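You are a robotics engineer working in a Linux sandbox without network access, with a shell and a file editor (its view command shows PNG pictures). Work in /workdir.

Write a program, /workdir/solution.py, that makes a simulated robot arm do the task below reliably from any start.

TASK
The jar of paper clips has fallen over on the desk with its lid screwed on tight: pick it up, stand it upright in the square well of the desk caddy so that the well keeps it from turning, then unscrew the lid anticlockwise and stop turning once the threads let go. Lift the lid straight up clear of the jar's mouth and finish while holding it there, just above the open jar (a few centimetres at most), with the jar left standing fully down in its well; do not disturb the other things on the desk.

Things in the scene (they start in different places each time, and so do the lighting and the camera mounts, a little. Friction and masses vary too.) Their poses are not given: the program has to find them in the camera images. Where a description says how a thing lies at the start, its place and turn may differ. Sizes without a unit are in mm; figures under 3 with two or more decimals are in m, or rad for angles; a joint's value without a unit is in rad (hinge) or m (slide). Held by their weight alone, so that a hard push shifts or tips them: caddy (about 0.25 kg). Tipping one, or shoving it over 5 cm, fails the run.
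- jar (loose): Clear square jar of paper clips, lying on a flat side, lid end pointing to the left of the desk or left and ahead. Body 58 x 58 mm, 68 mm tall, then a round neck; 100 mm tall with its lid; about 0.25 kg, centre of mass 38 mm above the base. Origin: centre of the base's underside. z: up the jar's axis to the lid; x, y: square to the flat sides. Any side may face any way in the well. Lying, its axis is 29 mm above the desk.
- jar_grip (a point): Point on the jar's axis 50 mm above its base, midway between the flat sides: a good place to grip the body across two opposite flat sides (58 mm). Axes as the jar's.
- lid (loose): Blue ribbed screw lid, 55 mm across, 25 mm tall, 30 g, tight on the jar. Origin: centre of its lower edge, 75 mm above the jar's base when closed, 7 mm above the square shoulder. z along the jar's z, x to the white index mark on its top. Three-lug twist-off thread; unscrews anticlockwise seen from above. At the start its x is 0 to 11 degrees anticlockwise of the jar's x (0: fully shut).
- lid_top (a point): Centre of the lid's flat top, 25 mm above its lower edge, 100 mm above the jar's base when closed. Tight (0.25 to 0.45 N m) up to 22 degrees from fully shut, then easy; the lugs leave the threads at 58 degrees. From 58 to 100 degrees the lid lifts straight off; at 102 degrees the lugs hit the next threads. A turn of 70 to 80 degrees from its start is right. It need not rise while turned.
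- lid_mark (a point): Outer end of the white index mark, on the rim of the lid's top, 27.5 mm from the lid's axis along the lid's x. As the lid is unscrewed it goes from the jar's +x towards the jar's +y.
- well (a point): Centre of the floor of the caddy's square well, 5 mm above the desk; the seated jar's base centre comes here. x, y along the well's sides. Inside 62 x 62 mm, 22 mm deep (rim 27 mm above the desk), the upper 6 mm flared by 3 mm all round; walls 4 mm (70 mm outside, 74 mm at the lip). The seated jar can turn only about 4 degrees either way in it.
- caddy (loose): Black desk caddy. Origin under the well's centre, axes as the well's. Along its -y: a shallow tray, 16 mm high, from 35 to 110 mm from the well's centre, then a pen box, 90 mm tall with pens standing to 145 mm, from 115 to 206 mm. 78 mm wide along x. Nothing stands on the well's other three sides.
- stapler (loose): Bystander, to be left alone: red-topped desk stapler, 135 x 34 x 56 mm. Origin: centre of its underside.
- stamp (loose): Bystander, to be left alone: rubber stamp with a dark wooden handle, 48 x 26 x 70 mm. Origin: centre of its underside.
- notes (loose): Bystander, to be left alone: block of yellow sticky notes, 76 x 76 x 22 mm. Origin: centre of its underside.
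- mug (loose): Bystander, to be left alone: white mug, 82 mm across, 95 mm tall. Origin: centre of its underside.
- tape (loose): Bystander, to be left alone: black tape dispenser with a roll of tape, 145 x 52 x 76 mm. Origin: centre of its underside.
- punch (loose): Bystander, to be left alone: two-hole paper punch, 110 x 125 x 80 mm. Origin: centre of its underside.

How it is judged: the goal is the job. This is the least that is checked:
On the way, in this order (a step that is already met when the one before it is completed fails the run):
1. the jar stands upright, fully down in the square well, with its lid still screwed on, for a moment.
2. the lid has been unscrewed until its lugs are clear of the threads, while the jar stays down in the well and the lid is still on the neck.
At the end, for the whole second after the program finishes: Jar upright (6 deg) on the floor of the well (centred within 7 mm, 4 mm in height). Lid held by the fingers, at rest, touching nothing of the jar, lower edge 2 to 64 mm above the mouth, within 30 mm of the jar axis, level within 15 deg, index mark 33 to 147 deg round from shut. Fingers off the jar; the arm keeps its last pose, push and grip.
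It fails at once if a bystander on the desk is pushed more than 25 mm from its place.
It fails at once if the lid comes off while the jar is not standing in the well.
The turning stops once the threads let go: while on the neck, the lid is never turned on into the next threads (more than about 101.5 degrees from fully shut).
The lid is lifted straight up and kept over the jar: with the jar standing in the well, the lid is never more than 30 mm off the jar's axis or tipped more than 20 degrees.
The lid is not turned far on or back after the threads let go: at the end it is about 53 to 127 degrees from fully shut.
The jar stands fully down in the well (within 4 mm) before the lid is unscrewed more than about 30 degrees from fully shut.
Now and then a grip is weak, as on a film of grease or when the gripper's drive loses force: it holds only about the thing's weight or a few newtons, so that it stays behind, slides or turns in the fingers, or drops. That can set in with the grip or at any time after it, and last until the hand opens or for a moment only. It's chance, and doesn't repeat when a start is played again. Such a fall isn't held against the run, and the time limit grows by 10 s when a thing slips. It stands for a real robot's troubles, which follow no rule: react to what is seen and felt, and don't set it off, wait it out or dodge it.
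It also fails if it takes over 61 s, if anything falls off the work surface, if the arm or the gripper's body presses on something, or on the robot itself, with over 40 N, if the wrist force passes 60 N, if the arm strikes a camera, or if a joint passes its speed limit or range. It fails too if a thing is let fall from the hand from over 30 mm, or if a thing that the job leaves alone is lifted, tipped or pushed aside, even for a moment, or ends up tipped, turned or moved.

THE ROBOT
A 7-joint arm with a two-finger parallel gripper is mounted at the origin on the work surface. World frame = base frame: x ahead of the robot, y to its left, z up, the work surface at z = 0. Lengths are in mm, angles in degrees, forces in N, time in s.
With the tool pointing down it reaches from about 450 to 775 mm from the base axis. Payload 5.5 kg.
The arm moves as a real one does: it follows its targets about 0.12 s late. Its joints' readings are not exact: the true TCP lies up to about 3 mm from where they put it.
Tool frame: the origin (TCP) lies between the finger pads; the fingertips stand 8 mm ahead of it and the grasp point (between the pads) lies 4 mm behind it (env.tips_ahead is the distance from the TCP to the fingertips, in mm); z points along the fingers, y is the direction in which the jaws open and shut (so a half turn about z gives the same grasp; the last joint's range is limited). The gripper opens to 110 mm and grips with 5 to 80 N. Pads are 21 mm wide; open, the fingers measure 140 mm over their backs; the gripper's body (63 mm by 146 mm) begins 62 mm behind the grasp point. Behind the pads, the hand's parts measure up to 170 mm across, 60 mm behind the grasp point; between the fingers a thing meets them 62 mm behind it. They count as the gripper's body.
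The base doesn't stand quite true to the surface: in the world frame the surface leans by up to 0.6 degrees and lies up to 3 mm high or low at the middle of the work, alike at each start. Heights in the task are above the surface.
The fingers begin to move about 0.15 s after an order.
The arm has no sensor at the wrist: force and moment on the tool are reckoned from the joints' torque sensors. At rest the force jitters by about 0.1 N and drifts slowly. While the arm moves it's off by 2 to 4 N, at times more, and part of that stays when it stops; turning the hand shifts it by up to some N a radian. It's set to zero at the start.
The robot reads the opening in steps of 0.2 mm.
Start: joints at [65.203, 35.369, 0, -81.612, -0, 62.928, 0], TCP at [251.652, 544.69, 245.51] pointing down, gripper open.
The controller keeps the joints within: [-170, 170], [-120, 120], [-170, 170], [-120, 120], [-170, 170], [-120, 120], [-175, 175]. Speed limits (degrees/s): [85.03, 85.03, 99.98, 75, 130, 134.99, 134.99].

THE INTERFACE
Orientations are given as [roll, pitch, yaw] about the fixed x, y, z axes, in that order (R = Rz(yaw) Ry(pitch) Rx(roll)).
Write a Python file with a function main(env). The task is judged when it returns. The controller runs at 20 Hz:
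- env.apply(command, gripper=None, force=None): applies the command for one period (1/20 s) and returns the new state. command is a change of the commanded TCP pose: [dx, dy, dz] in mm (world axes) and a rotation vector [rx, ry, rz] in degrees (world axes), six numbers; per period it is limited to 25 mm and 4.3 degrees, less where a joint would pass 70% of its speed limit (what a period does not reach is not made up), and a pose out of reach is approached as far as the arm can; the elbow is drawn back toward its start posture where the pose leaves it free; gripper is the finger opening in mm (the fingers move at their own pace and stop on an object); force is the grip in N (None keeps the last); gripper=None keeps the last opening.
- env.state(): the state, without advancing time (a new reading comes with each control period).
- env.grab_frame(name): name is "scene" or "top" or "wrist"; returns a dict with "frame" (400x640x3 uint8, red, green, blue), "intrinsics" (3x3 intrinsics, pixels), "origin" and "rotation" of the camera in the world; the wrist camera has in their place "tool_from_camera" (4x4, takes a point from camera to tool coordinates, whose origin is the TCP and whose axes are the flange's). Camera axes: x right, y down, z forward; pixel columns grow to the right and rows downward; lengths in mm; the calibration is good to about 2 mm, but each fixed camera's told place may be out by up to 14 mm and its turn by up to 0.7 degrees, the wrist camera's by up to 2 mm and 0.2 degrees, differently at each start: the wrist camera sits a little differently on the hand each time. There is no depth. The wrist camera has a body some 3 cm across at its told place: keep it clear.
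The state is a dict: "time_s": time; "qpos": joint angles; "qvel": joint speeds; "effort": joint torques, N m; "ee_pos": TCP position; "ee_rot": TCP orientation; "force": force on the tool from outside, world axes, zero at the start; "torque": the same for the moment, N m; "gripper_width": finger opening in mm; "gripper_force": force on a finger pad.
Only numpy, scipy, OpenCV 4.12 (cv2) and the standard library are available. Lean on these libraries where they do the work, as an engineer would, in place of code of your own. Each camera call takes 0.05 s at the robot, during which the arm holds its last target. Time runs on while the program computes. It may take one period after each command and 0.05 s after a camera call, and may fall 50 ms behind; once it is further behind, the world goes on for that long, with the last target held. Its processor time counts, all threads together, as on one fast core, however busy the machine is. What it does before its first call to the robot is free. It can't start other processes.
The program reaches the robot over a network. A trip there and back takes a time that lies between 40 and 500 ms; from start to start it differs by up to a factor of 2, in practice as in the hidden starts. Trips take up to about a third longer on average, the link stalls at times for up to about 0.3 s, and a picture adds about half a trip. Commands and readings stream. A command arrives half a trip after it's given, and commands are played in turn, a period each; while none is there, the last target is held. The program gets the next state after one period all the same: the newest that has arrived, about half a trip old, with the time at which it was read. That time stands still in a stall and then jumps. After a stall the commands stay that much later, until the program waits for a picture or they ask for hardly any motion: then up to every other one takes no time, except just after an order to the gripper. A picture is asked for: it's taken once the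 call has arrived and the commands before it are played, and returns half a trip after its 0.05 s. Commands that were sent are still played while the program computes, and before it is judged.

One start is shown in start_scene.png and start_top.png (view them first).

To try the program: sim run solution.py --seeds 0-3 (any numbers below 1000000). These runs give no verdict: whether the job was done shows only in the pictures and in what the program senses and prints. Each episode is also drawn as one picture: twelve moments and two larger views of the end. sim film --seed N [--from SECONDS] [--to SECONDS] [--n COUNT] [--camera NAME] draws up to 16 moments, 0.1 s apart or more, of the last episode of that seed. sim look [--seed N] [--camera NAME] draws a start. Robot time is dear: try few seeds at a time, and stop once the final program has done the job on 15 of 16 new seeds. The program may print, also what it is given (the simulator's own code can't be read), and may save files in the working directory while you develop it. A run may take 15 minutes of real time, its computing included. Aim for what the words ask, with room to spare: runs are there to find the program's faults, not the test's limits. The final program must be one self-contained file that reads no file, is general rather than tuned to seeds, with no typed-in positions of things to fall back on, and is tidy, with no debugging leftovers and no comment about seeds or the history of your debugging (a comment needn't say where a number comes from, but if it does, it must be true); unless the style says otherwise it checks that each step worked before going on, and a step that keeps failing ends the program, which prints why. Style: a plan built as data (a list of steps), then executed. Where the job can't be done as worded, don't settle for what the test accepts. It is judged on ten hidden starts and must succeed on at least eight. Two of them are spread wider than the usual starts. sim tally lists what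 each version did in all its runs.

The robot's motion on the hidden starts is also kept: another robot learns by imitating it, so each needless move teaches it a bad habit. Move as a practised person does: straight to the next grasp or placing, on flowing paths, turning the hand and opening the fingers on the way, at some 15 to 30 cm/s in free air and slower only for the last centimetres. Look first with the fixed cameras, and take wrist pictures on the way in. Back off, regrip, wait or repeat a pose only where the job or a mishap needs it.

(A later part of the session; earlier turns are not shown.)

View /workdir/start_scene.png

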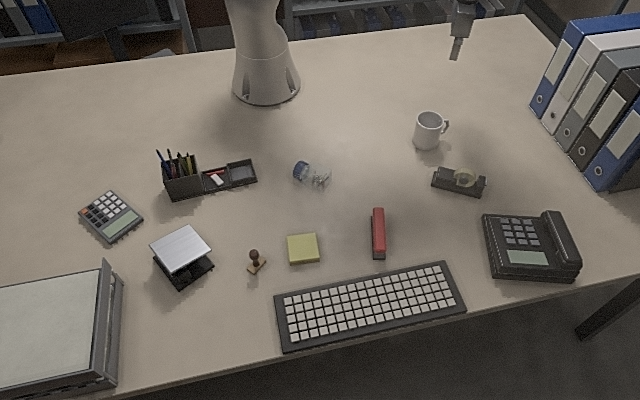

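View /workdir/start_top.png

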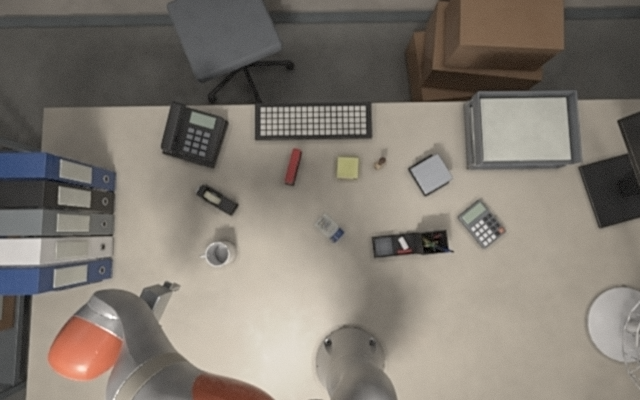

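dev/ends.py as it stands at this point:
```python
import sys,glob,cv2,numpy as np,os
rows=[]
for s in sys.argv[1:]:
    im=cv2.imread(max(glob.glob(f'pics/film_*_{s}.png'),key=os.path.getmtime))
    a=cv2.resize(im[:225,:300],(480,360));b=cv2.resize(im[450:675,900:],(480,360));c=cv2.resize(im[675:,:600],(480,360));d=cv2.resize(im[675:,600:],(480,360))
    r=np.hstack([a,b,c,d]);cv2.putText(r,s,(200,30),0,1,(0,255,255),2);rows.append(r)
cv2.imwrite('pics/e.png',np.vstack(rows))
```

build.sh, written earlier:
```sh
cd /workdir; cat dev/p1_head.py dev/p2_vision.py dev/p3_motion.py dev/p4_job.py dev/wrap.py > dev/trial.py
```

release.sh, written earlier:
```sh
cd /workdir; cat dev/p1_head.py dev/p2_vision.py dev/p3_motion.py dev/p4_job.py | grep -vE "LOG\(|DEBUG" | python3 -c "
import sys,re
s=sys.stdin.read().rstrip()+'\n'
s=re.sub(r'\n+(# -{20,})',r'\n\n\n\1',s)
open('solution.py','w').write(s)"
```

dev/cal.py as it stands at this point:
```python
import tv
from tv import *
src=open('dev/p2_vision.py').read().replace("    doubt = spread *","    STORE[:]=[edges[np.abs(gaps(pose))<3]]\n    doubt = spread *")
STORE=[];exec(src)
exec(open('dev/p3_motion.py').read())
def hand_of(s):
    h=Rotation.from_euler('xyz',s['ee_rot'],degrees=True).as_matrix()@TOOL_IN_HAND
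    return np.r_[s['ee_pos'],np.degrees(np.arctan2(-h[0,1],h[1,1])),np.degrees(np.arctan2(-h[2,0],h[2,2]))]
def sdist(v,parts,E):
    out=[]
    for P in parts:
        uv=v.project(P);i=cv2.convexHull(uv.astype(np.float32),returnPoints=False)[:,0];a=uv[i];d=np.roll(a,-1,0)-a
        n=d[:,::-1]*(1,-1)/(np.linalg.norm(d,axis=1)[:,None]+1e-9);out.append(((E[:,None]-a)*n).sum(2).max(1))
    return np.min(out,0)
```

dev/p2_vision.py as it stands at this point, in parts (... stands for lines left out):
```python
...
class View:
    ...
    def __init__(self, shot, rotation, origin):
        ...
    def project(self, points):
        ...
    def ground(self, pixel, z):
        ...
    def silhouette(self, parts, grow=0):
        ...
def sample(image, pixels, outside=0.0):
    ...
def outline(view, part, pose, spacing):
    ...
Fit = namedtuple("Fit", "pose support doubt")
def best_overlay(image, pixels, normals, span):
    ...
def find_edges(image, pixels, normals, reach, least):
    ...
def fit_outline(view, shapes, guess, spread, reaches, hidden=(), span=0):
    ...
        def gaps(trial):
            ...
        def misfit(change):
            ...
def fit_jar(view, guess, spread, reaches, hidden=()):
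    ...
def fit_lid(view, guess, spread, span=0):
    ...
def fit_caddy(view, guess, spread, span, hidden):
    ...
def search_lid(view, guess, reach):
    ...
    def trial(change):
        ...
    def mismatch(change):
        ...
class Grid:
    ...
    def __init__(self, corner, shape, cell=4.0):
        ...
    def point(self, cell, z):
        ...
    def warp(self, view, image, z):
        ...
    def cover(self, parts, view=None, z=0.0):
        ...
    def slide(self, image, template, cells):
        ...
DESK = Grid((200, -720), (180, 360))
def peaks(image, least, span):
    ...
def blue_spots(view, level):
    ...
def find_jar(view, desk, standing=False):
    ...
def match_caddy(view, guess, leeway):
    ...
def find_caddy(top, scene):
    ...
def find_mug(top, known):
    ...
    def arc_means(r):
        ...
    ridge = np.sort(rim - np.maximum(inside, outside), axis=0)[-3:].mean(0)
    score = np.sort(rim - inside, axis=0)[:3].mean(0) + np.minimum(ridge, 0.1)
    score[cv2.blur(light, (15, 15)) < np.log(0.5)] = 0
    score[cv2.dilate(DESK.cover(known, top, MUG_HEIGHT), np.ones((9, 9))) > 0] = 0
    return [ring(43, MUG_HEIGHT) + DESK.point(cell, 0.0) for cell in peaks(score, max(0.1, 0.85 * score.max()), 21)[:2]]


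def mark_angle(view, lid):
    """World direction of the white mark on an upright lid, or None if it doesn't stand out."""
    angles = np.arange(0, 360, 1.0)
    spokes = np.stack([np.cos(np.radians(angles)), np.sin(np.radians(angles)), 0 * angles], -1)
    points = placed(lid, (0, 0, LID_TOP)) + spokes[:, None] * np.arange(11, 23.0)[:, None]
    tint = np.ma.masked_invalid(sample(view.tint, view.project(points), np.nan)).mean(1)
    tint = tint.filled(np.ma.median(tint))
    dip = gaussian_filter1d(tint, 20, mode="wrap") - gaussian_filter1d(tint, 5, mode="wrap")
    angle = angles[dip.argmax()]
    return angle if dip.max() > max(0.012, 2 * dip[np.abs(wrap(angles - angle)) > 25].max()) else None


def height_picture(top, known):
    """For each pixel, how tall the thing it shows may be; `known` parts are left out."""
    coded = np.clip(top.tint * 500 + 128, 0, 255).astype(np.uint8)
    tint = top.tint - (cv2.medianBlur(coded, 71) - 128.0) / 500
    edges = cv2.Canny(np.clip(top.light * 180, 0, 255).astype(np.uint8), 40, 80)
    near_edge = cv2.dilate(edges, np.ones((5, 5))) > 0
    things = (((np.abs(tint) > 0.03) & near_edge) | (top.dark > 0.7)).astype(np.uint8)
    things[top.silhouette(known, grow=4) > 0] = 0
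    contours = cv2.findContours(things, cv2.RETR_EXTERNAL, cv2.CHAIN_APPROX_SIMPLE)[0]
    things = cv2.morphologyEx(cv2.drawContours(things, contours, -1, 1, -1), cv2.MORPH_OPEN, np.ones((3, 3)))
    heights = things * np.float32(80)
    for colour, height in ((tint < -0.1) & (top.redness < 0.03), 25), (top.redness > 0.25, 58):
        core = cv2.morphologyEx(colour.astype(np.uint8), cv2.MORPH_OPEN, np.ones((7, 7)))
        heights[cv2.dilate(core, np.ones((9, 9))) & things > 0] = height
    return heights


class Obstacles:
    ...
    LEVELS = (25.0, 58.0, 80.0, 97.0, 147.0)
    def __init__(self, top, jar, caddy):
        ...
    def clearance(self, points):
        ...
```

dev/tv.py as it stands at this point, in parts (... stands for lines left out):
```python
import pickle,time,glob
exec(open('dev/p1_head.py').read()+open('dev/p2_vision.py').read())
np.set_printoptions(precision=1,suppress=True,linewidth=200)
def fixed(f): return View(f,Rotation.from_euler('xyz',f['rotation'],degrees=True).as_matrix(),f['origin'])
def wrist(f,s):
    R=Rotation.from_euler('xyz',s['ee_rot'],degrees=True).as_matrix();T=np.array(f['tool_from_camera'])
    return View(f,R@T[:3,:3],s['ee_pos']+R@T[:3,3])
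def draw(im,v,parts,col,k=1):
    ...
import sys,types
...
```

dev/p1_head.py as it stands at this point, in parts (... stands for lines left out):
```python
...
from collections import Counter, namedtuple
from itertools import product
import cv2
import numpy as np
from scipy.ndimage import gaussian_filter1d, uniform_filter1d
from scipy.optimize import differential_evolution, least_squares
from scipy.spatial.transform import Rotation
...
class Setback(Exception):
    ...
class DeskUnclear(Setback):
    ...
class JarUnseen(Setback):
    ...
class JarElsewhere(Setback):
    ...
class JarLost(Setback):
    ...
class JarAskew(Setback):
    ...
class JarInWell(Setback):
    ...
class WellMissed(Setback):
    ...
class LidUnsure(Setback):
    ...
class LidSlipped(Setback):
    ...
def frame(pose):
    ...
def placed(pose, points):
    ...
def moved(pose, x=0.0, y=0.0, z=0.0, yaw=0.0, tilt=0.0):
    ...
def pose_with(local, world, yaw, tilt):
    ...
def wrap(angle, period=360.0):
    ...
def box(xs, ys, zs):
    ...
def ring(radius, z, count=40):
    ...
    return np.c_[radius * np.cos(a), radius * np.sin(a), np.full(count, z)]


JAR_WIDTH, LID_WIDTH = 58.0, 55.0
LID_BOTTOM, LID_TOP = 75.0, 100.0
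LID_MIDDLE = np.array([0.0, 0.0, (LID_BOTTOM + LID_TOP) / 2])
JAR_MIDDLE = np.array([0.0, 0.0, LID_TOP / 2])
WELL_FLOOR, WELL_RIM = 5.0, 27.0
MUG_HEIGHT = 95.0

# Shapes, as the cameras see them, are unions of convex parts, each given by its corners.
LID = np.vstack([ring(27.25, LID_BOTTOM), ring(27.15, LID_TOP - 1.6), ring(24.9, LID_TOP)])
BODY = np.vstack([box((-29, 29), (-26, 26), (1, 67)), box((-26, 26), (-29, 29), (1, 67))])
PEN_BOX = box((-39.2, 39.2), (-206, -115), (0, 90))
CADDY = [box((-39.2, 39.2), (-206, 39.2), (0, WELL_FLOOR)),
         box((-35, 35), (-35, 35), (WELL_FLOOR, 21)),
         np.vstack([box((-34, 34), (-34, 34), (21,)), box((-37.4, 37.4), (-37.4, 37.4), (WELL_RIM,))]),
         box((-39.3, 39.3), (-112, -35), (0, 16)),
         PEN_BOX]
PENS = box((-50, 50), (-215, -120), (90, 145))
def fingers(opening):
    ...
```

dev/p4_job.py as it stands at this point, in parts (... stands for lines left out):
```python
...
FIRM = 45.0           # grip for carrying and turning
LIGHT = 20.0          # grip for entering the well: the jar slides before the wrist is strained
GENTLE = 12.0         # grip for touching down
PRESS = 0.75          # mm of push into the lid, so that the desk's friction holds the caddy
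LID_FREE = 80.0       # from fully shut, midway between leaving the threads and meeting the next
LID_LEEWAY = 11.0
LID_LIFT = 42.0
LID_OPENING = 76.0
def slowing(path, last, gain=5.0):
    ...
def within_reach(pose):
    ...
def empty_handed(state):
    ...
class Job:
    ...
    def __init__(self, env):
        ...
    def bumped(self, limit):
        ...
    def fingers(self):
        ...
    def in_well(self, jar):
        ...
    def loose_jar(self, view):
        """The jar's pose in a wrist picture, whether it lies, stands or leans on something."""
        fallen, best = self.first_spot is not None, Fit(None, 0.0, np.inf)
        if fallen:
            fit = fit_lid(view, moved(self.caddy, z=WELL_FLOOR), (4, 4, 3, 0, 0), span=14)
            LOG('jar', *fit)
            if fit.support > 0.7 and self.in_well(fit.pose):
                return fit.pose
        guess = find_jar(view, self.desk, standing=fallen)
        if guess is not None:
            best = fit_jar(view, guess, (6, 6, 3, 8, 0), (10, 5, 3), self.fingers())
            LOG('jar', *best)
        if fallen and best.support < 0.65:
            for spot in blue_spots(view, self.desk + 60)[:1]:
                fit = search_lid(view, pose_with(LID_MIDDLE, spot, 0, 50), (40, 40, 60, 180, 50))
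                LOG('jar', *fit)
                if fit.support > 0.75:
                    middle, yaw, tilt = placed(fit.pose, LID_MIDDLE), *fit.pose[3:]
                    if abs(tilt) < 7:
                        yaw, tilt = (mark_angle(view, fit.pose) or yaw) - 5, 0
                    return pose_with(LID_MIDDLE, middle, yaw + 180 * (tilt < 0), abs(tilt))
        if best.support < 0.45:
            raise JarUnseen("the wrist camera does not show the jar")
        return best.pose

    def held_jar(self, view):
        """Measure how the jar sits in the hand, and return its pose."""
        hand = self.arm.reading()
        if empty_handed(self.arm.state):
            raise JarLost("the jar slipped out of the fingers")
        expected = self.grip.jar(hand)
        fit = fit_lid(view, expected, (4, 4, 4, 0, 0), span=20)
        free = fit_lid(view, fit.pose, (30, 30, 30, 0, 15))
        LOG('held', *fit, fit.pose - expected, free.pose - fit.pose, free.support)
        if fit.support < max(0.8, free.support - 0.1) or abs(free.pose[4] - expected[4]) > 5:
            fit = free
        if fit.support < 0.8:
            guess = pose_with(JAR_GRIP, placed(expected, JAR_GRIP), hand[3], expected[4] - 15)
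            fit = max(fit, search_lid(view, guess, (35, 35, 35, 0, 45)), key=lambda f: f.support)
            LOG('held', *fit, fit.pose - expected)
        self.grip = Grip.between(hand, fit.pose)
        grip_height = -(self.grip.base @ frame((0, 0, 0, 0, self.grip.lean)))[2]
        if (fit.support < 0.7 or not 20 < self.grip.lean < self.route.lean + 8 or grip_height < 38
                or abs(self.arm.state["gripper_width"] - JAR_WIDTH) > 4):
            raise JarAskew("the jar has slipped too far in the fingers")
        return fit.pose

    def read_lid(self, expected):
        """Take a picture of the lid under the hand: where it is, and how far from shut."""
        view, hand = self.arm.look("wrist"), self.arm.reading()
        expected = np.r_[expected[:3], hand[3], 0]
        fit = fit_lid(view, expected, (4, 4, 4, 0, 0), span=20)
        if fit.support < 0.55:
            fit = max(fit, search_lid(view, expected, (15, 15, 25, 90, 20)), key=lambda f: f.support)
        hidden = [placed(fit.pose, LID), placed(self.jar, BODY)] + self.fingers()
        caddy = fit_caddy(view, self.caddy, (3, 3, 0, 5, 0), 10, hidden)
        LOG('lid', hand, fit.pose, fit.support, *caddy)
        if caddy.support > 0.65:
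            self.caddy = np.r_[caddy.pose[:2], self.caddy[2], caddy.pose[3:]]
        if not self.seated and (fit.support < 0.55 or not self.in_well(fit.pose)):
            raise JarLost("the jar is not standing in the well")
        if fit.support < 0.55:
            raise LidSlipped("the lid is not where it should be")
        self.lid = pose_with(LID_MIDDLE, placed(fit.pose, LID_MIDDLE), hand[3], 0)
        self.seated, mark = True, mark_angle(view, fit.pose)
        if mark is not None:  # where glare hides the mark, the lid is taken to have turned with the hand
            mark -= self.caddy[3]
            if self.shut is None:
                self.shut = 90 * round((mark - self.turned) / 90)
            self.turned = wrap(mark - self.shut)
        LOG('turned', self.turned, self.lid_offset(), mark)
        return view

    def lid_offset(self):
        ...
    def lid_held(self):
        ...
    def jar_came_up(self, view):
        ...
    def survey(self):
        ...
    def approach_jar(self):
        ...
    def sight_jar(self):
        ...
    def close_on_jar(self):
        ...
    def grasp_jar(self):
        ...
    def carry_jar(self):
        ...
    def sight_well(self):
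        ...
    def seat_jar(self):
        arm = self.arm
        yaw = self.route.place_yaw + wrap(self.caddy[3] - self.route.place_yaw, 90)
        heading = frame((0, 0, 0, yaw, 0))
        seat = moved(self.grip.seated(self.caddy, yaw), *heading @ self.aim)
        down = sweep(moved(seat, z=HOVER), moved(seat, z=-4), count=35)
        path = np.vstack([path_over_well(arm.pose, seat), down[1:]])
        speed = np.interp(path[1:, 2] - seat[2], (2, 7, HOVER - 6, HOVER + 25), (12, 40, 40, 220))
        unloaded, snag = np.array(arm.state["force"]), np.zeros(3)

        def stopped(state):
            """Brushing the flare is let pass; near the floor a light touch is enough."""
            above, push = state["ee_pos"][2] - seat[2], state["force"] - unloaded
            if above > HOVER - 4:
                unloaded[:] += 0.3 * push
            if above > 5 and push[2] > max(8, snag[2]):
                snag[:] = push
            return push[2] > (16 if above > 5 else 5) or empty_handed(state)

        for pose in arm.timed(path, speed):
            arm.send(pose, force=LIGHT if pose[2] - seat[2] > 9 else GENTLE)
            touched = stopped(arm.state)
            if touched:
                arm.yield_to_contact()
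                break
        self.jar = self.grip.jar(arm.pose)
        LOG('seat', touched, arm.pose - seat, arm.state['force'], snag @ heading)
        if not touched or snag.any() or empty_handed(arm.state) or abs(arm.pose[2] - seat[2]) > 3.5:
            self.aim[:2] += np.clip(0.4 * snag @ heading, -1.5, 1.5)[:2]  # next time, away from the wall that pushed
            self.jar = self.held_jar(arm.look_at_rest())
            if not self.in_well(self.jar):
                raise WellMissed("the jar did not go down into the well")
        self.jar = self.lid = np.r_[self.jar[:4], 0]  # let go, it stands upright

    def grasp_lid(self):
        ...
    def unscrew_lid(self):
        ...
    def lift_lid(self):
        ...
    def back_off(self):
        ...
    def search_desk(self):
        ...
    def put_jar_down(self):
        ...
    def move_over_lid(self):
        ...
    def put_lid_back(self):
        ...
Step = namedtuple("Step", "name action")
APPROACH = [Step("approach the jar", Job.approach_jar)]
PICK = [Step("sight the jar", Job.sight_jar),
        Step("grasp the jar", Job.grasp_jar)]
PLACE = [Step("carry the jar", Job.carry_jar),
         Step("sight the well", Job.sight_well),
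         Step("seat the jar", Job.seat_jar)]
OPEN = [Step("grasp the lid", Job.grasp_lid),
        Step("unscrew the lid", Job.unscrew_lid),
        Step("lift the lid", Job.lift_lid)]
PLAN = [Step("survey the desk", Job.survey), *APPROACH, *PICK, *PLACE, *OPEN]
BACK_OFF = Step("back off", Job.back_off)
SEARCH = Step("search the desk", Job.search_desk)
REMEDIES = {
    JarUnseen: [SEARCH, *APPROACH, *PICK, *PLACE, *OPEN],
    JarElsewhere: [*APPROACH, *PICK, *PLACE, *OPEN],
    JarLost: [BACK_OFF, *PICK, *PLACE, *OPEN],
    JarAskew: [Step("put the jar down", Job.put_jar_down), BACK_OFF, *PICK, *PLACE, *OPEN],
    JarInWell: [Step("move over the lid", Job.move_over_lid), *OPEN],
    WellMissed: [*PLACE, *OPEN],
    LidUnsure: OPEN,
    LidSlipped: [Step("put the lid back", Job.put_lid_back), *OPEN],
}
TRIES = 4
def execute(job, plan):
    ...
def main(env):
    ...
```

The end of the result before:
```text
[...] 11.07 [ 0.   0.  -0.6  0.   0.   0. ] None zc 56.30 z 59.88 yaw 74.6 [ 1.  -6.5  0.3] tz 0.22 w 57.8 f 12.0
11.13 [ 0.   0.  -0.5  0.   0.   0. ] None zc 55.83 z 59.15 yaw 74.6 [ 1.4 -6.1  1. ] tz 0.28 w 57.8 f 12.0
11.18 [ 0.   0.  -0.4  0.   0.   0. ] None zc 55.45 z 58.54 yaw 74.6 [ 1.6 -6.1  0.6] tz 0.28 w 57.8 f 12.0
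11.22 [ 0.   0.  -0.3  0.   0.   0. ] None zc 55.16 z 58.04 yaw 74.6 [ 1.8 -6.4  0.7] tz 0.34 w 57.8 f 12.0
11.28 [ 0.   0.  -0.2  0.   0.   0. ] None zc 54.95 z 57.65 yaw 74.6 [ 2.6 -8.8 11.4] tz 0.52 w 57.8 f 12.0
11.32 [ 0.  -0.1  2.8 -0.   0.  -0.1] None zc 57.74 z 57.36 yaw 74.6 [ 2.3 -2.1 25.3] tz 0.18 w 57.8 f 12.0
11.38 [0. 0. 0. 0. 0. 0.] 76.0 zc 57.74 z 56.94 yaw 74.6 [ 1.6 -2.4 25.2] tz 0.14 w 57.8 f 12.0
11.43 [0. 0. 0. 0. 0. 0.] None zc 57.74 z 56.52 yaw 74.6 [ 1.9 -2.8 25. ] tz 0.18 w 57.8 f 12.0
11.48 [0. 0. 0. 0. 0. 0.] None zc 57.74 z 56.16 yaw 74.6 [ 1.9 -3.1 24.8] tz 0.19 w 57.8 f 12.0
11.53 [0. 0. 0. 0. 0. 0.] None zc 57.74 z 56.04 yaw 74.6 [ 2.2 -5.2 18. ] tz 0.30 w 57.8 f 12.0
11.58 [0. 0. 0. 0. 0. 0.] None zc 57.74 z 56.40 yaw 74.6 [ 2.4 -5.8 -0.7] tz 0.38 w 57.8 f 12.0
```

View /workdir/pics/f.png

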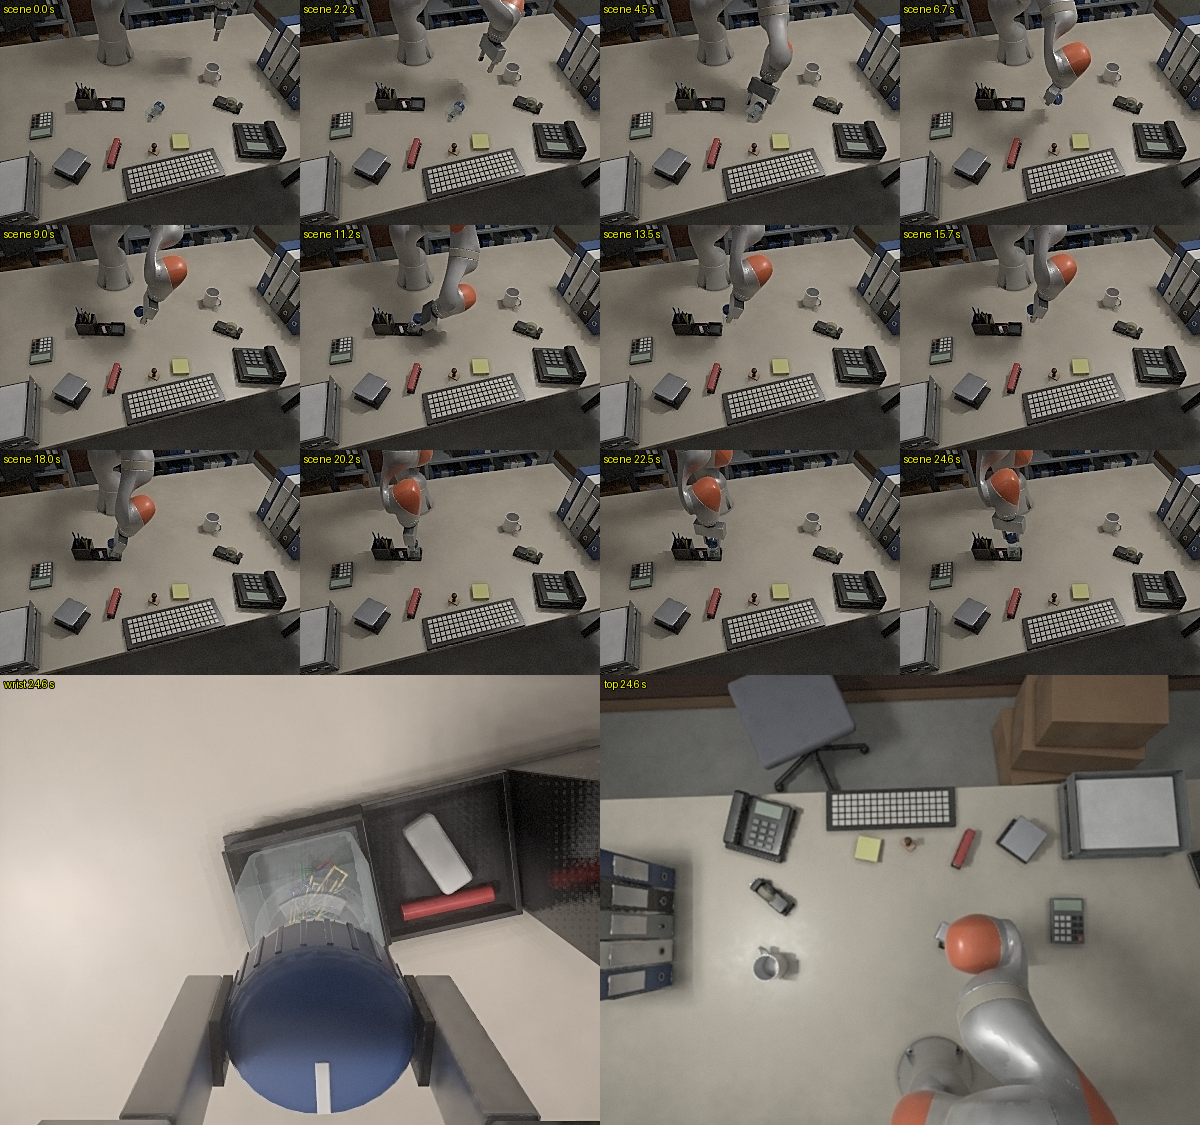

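```bash
cd /workdir; cat > dev/tl.py <<'E'
from cal import *
import sys,types,glob,itertools
sys.modules['program']=types.ModuleType('program');sys.modules['program'].Grip=namedtuple('Grip','base lean')
def ends(v,lid):
    a=np.radians(np.arange(360.));sp=np.stack([np.cos(a),np.sin(a),0*a],-1)
    pts=placed(lid,(0,0,LID_TOP)+sp[:,None]*np.arange(11,23.)[:,None])
    t=np.ma.masked_invalid(sample(v.tint,v.project(pts),np.nan)).mean(1);t=t.filled(np.ma.median(t))
    k=(gaussian_filter1d(t,20,mode='wrap')-gaussian_filter1d(t,5,mode='wrap')).argmax()
    r=np.arange(0,34,.1);out=[k]
    for img in (-v.tint,v.light):
        p=sample(img,v.project(placed(lid,(0,0,LID_TOP)+sp[[k-1,k,(k+1)%360]][:,None]*r[:,None])),np.nan).mean(0)
        g=np.nan_to_num(gaussian_filter1d(p,3,order=1));out+=[r[g[:160].argmax()],r[200+g[200:].argmin()]]
    return np.array(out)
for fn in sorted(glob.glob('data/run_*.pkl')):
    log,pics,notes=pickle.load(open(fn,'rb'))
    if '4ed0' in fn: continue
    seen=set()
    for _,n,a in notes:
        if a[0]!='held' or n in seen: continue
        seen.add(n)
        v=wrist(*pics[n-1][1:3]);lid=a[1];h=hand_of(pics[n-1][2])
        f0=fit_lid(v,lid,(4,4,4,0,0));f1=fit_lid(v,pose_with(LID_MIDDLE,placed(lid,LID_MIDDLE),lid[3],lid[4]+4),(4,4,4,0,0));fr=fit_lid(v,lid,(30,30,30,0,15))
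        e0,e1=ends(v,f0.pose),ends(v,f1.pose)
        print('%-6s lean %4.1f tilt %5.1f'%(fn[9:-4],lid[4]-h[4],lid[4]),e0,'d/4deg',e1-e0,'sup %.2f %.2f free %.1f'%(f0.support,f1.support,fr.pose[4]-lid[4]))
E
python3 dev/tl.py
```

```text
1568f  lean 70.0 tilt  38.5 [186.    6.2  25.7   6.6  25.2] d/4deg [-3.   2.1  2.9  2.1  2.9] sup 0.91 0.96 free -0.3
1759f  lean 50.0 tilt  27.5 [184.    6.9  25.6   7.2  25.6] d/4deg [-1.   1.3  1.4  1.3  1.3] sup 0.98 1.00 free -0.5
1d63   lean 50.0 tilt  27.5 [184.    6.5  25.2   6.7  25. ] d/4deg [-1.   1.5  1.7  1.5  1.6] sup 0.98 1.00 free 1.3
2a81   lean 50.0 tilt  27.5 [180.    6.9  25.4   7.2  25.3] d/4deg [0.  1.1 1.2 1.1 1.2] sup 0.98 0.98 free -0.9
2b19   lean 75.0 tilt  41.3 [184.    5.9  25.4   6.3  24.6] d/4deg [0.  3.  4.  3.  3.9] sup 1.00 0.96 free 0.9
348e   lean 50.0 tilt  27.5 [184.    6.9  25.6   7.2  25.5] d/4deg [-1.   1.3  1.4  1.3  1.4] sup 0.97 1.00 free 1.1
403c   lean 55.0 tilt  30.3 [185.    6.4  25.1   6.6  24.9] d/4deg [-1.   1.6  1.9  1.7  1.9] sup 0.96 0.98 free 1.5
5354   lean 75.0 tilt  41.3 [185.    6.4  25.9   6.8  25.6] d/4deg [0.  2.6 3.6 2.6 3.6] sup 0.98 0.95 free 0.4
548a   lean 50.0 tilt  27.5 [185.    6.9  25.1   7.4  24.9] d/4deg [-1.   1.5  1.6  1.5  1.6] sup 1.00 1.00 free 1.0
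56b2   lean 60.0 tilt  33.0 [186.    6.4  25.1   6.7  25. ] d/4deg [-1.   1.7  2.   1.7  2. ] sup 0.99 0.99 free 0.2
6440f  lean 55.0 tilt  30.3 [178.    4.4  22.    4.7  21.9] d/4deg [-1.   1.4  1.8  1.4  1.7] sup 0.56 0.45 free -1.0
7336f  lean 65.0 tilt  35.8 [181.    6.4  25.6   6.7  25.4] d/4deg [0.  1.9 2.4 2.  2.4] sup 0.96 0.99 free -0.6
7336f  lean 65.0 tilt  -0.0 [15.   9.  32.3  5.2 23.1] d/4deg [ 1.   0.3 -1.6 -3.3  2. ] sup 0.48 0.66 free 15.8
7336f  lean 50.0 tilt  27.5 [182.    6.8  21.6   7.1  20. ] d/4deg [0.  1.2 1.1 1.2 0.2] sup 1.00 1.00 free -1.8
741d   lean 75.0 tilt  41.3 [186.    6.2  25.8   6.5  25.6] d/4deg [0.  2.6 3.4 2.7 3.4] sup 0.98 0.93 free 1.0
77bbf  lean 60.0 tilt  33.0 [181.    6.7  25.4   6.9  25.1] d/4deg [0.  1.8 2.2 1.8 2.3] sup 0.97 0.98 free 0.2
815d   lean 70.0 tilt  38.5 [181.    6.6  26.1   7.   25.9] d/4deg [1.  2.1 2.8 2.1 2.8] sup 0.97 1.00 free -0.9
8cd6   lean 50.0 tilt  27.5 [182.    6.6  25.2   6.8  25.1] d/4deg [-1.   1.3  1.3  1.3  1.3] sup 0.99 1.00 free -0.7
8cd6f  lean 70.0 tilt  38.5 [182.    6.2  25.3   6.5  24.8] d/4deg [0.  2.4 3.2 2.4 3.2] sup 0.99 1.00 free 0.2
9a69f  lean 60.0 tilt  33.0 [185.    6.4  24.9   6.5  24.8] d/4deg [-1.   2.1  2.7  2.2  2.6] sup 0.92 0.97 free -3.1
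9a69f  lean 56.9 tilt   0.0 [185.    4.2  22.5   4.4  22.2] d/4deg [0.  1.7 2.2 1.7 2.2] sup 0.76 0.94 free 5.5
dc38f  lean 50.0 tilt  27.5 [191.    6.8  25.5   7.   25.4] d/4deg [-2.   1.1  1.2  1.1  1.2] sup 0.99 0.99 free -0.6
```

```bash
cd /workdir; python3 - <<'E'
def rep(a,b):
    global s
    assert a in s,a
    s=s.replace(a,b)
s=open('dev/p2_vision.py').read()
a=s.index("def mark_angle");b=s.index("def height_picture")
s=s[:a]+'''def lid_top_tint(view, lid, angles, radii):
    """The tint on the lid's top, by direction (from the lid's yaw) and distance from its axis."""
    spokes = np.stack([np.cos(np.radians(angles)), np.sin(np.radians(angles)), 0 * angles], -1)
    return sample(view.tint, view.project(placed(lid, spokes[:, None] * radii[:, None] + (0, 0, LID_TOP))), np.nan)


def mark_angle(view, lid):
    """Direction of the white mark from the lid's yaw, or None if it doesn't stand out."""
    angles = np.arange(0, 360, 1.0)
    tint = np.ma.masked_invalid(lid_top_tint(view, lid, angles, np.arange(11, 23.0))).mean(1)
    tint = tint.filled(np.ma.median(tint))
    dip = gaussian_filter1d(tint, 20, mode="wrap") - gaussian_filter1d(tint, 5, mode="wrap")
    angle = angles[dip.argmax()]
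    return angle if dip.max() > max(0.012, 2 * dip[np.abs(wrap(angles - angle)) > 25].max()) else None


def correct_tilt(view, fit):
    """A lid's outline says little about its tilt; where its mark seems to begin says more."""
    angle, radii = mark_angle(view, fit.pose), np.arange(0, 16, 0.1)
    if angle is None or abs(wrap(angle, 180)) > 30:
        return fit

    def tilted(change):
        guess = pose_with(LID_MIDDLE, placed(fit.pose, LID_MIDDLE), fit.pose[3], fit.pose[4] + change)
        return fit_lid(view, guess, (4, 4, 4, 0, 0))

    def mark_start(lid):
        tint = lid_top_tint(view, lid, angle + np.arange(-1, 2), radii).mean(0)
        return radii[np.nan_to_num(gaussian_filter1d(tint, 3, order=1)).argmin()]

    start = mark_start(fit.pose)
    per_degree = (mark_start(tilted(4).pose) - start) / 4
    change = (MARK_START - start) / per_degree if abs(per_degree) > 0.2 else 0
    return tilted(change) if 1.5 < abs(change) < 10 else fit


'''+s[b:]
open('dev/p2_vision.py','w').write(s)
s=open('dev/p1_head.py').read()
rep("WELL_FLOOR, WELL_RIM","MARK_START = 6.6  # the white mark runs from this far from the lid's axis to its rim\nWELL_FLOOR, WELL_RIM")
open('dev/p1_head.py','w').write(s)
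s=open('dev/p4_job.py').read()
rep("yaw, tilt = (mark_angle(view, fit.pose) or yaw) - 5, 0","yaw, tilt = yaw + (mark_angle(view, fit.pose) or 0) - 5, 0")
rep("mark -= self.caddy[3]","mark += fit.pose[3] - self.caddy[3]")
rep("""        self.grip = Grip.between(hand, fit.pose)
        grip_height""","""        fit = correct_tilt(view, fit)
        self.grip = Grip.between(hand, fit.pose)
        grip_height""")
rep("""            arm.send(pose, force=LIGHT if pose[2] - seat[2] > 9 else GENTLE)
""","""            height = pose[2] - seat[2]
            arm.send(pose, force=FIRM if height > HOVER + 4 else LIGHT if height > 9 else GENTLE)
""")
rep("        fit = correct_tilt(view, fit)\n","        fit = correct_tilt(view, fit)\n        LOG('tilt', fit.pose - expected, fit.support)\n")
open('dev/p4_job.py','w').write(s)
E
cat > dev/tl2.py <<'E'
from cal import *
import sys,types,glob,itertools
sys.modules['program']=types.ModuleType('program');sys.modules['program'].Grip=namedtuple('Grip','base lean')
for fn in sorted(glob.glob('data/run_*.pkl')):
    log,pics,notes=pickle.load(open(fn,'rb'))
    if '4ed0' in fn: continue
    n,a=[(n,a) for _,n,a in notes if a[0]=='held'][0]
    v=wrist(*pics[n-1][1:3]);lid=a[1];out=[];t=time.time()
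    for d in (0,-5,-3,3,5):
        f=fit_lid(v,pose_with(JAR_GRIP,placed(lid,JAR_GRIP),lid[3],lid[4]+d),(4,4,4,0,0),span=20);g=correct_tilt(v,f);out.append('%5.1f(%.2f)'%(g.pose[4]-lid[4],g.support))
    print('%-6s'%fn[9:-4],*out,'%.0f ms'%((time.time()-t)*200))
    for _,n,a in notes:
        if a[0]=='lid': print('      mark',round(mark_angle(wrist(*pics[n-1][1:3]),a[2])+a[2][3])%360,end='')
    print()
E
python3 dev/tl2.py
```

```text
1568f   -0.0(0.89)   0.7(0.99)   1.2(0.99)   1.2(0.98)   1.5(1.00) 42 ms
      mark 93      mark 173      mark 170      mark 169      mark 170      mark 170
1759f   -0.0(0.97)  -1.0(0.97)  -1.0(0.97)  -1.0(0.97)   1.0(0.99) 39 ms
      mark 96      mark 177      mark 177
1d63     0.0(0.95)  -0.1(0.98)  -0.3(0.97)   0.5(0.98)   0.2(0.98) 38 ms
      mark 13      mark 96      mark 96
2a81    -0.0(0.98)  -1.0(0.96)  -0.8(0.96)   0.6(0.97)   0.8(0.98) 40 ms
      mark 80      mark 80      mark 163      mark 163
2b19    -0.0(1.00)   1.9(1.00)   0.8(0.99)   0.7(1.00)   0.4(1.00) 41 ms
      mark 84      mark 164      mark 164
348e     0.0(0.97)  -1.4(0.95)  -1.2(0.95)  -0.0(0.97)  -0.3(0.96) 39 ms
      mark 76      mark 154      mark 154
403c     0.0(0.97)   0.3(0.97)   0.6(0.97)   0.8(0.97)   1.0(0.98) 40 ms
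      mark 90      mark 169      mark 169
5354     0.0(0.98)   0.3(0.98)   0.5(0.98)   0.3(0.98)   0.2(0.96) 38 ms
      mark 74      mark 154      mark 156
548a     0.0(1.00)  -5.0(0.98)  -3.0(0.92)  -0.1(1.00)   0.8(1.00) 34 ms
      mark 12      mark 12      mark 93      mark 93
56b2     0.0(0.99)   0.1(0.99)   0.5(0.99)   0.6(0.99)   0.8(0.99) 39 ms
      mark 87      mark 167      mark 167
6440f   -0.0(0.93)   0.8(1.00)   1.2(1.00)   1.2(1.00)   1.4(1.00) 39 ms
      mark 93      mark 177      mark 177
7336f   -0.0(0.99)   1.1(0.92)   0.5(0.93)   0.5(0.95)   0.4(0.95) 40 ms
      mark 87      mark 166      mark 167
741d     0.0(0.99)   1.5(0.99)   0.8(0.98)   1.0(0.97)   1.0(0.97) 40 ms
      mark 77      mark 77      mark 158      mark 158
77bbf    0.0(0.94)   0.4(0.85)   0.1(0.87)   0.2(0.98)   0.6(0.97) 40 ms
      mark 106      mark 186      mark 186
815d    -0.0(0.97)  -0.0(0.97)  -0.2(0.95)   0.0(0.97)   0.7(0.98) 41 ms
      mark 93      mark 172      mark 172
8cd6    -0.0(0.98)  -0.3(0.98)   0.3(0.97)   0.7(0.95)   1.0(0.95) 40 ms
      mark 92      mark 175      mark 175
8cd6f   -0.0(1.00)   0.3(0.95)   0.6(0.97)   0.1(0.99)   0.8(1.00) 41 ms
      mark 92      mark 174      mark 175      mark 175      mark 175      mark 175
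9a69f   -0.0(0.94)   0.6(0.89)   0.2(0.95)   0.2(0.94)   0.2(0.95) 41 ms
      mark 100      mark 101      mark 166      mark 167      mark 180      mark 181
dc38f   -0.0(0.99)  -0.6(0.98)  -0.6(0.98)   0.3(0.98)   1.0(0.96) 37 ms
      mark 84      mark 159      mark 159
```

```bash
cd /workdir; sh dev/build.sh; sh dev/release.sh; awk 'length>120{print FILENAME": "FNR": "length}' solution.py; grep -nE "LOG|DEBUG|seed" solution.py; sim run solution.py --seeds 200-203 | grep -vE "drawn|printed"; python3 dev/ends.py 200 201 202 203
```

View /workdir/pics/e.png

```text
299:    best = differential_evolution(mismatch, [(-r, r) for r in reach], popsize=8, maxiter=40, polish=False, seed=0)
seed 200: ran (15.61 s, 0.8 s of it while the program computed)
  peaks (forces smoothed over 0.04 s; joint_speed as a share of its limit): {'wrist_N': 22.16, 'joint_speed': 0.61}
    Done: the lid is held above the open jar, 80 degrees from shut.
seed 201: ran (15.67 s, 0.72 s of it while the program computed)
  peaks (forces smoothed over 0.04 s; joint_speed as a share of its limit): {'wrist_N': 21.83, 'joint_speed': 0.61}
    Done: the lid is held above the open jar, 79 degrees from shut.
seed 202: ran (17.08 s, 0.98 s of it while the program computed)
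  peaks (forces smoothed over 0.04 s; joint_speed as a share of its limit): {'wrist_N': 18.74, 'joint_speed': 0.6}
    Done: the lid is held above the open jar, 78 degrees from shut.
seed 203: ran (15.87 s, 0.7 s of it while the program computed)
  peaks (forces smoothed over 0.04 s; joint_speed as a share of its limit): {'wrist_N': 22.35, 'joint_speed': 0.61}
    Done: the lid is held above the open jar, 79 degrees from shut.
4 run
```

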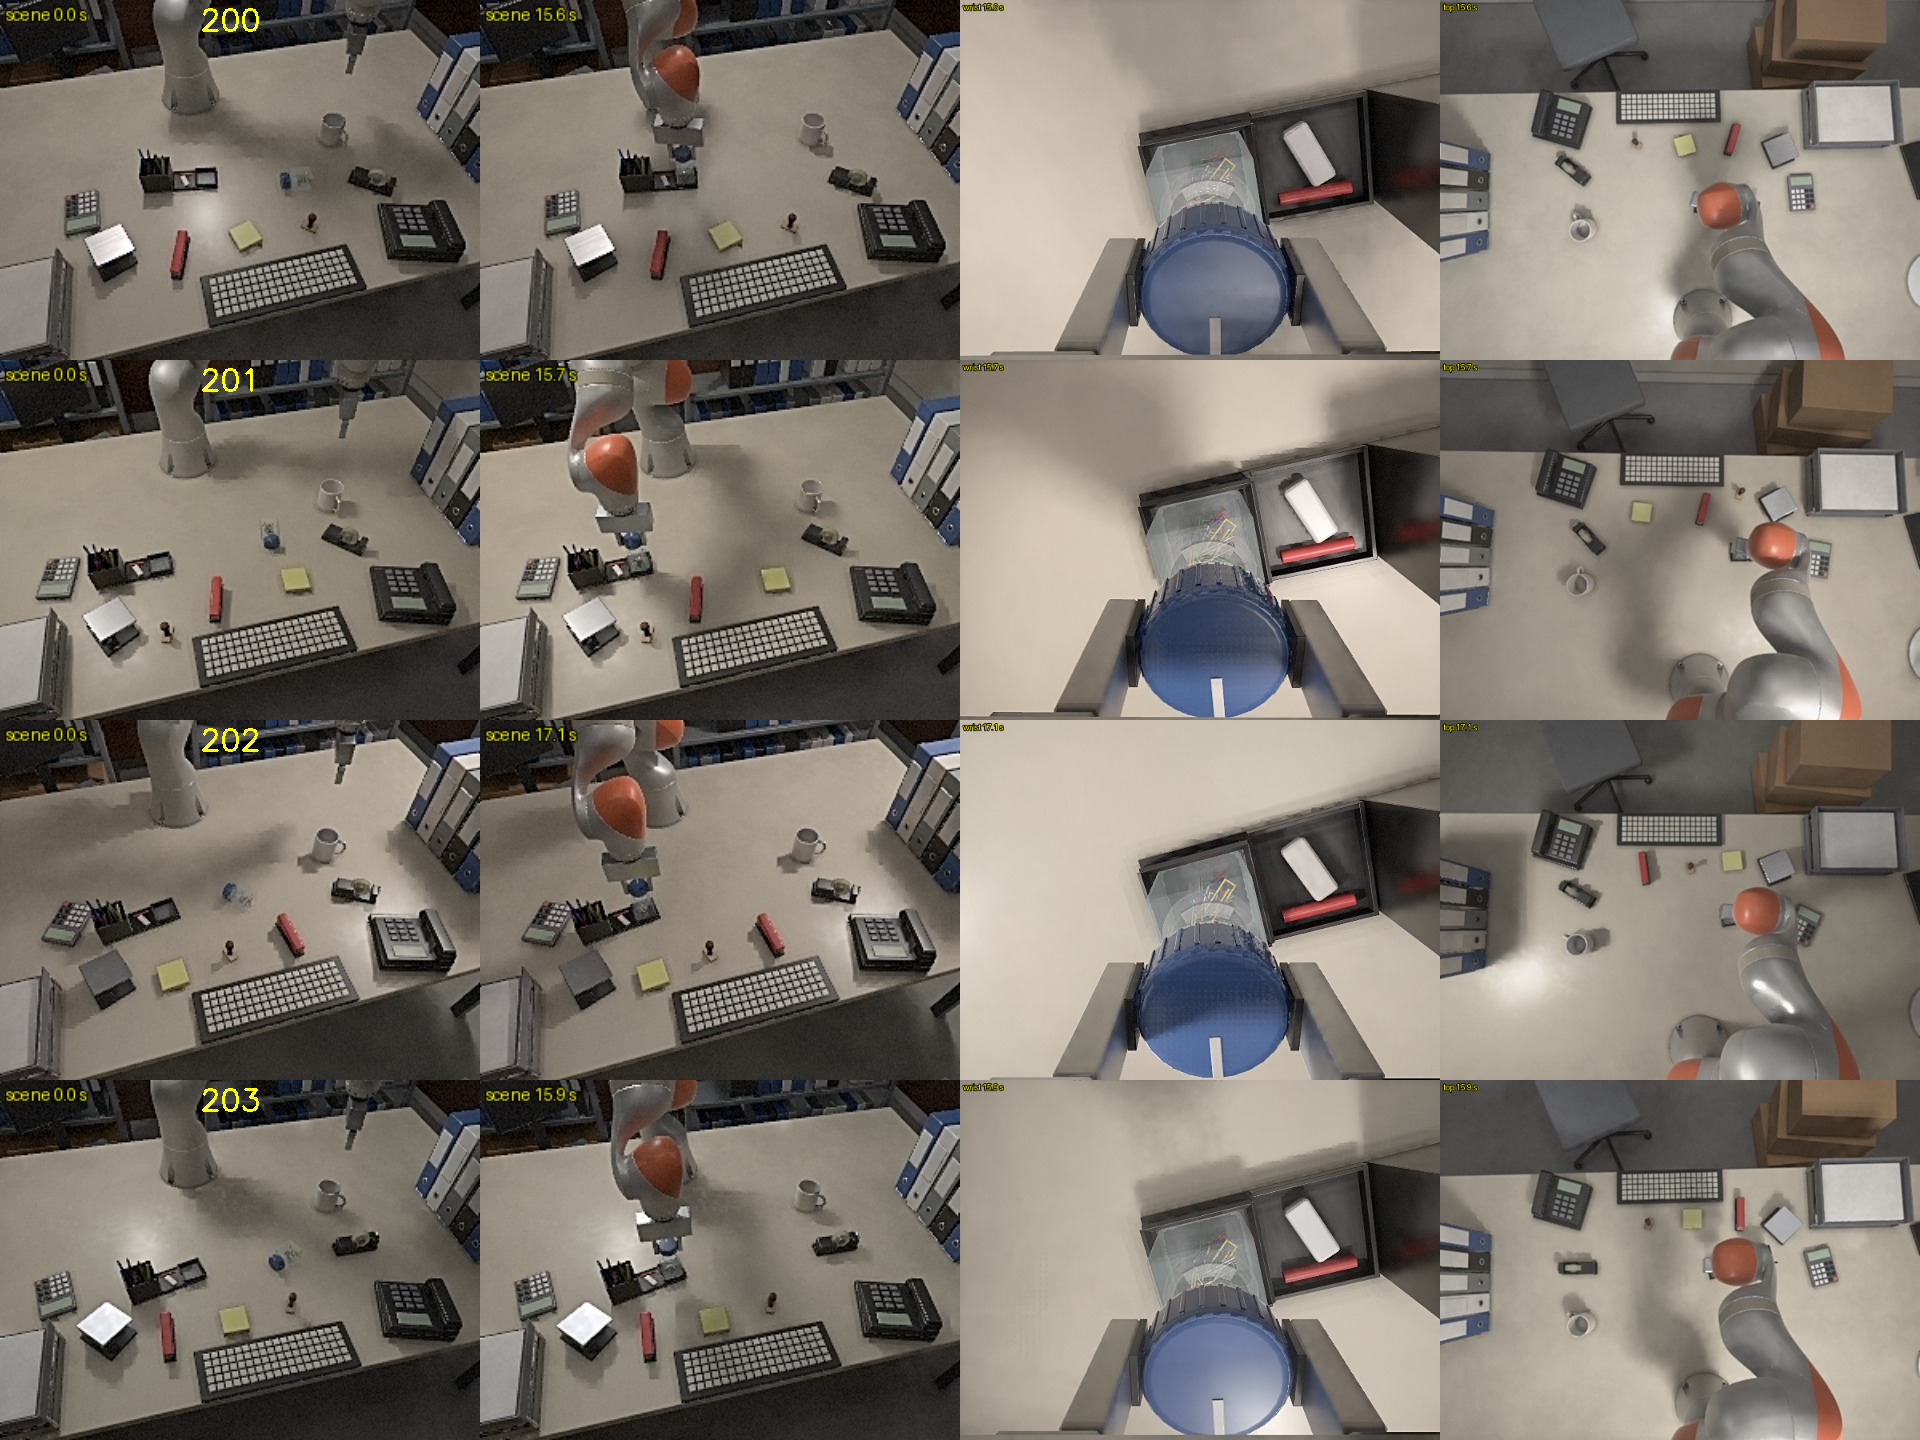

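```bash
cd /workdir; sim run solution.py --seeds 204-207 | grep -vE "drawn|printed"; python3 dev/ends.py 204 205 206 207
```

View /workdir/pics/e.png

```text
seed 204: ran (19.25 s, 0.92 s of it while the program computed)
  peaks (forces smoothed over 0.04 s; joint_speed as a share of its limit): {'wrist_N': 23.08, 'joint_speed': 0.61}
    Done: the lid is held above the open jar, 80 degrees from shut.
seed 205: ran (16.59 s, 0.72 s of it while the program computed)
  peaks (forces smoothed over 0.04 s; joint_speed as a share of its limit): {'wrist_N': 20.47, 'joint_speed': 0.61}
    Done: the lid is held above the open jar, 81 degrees from shut.
seed 206: ran (18.69 s, 0.93 s of it while the program computed)
  peaks (forces smoothed over 0.04 s; joint_speed as a share of its limit): {'wrist_N': 21.67, 'joint_speed': 0.62}
    Done: the lid is held above the open jar, 80 degrees from shut.
seed 207: ran (21.04 s, 1.18 s of it while the program computed)
  peaks (forces smoothed over 0.04 s; joint_speed as a share of its limit): {'wrist_N': 23.07, 'joint_speed': 0.61}
    Setback in 'seat the jar': the jar did not go down into the well.
    Setback in 'seat the jar': the jar did not go down into the well.
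    Setback in 'seat the jar': the jar did not go down into the well.
    Stopped: could not seat the jar: the jar did not go down into the well.
4 run
```

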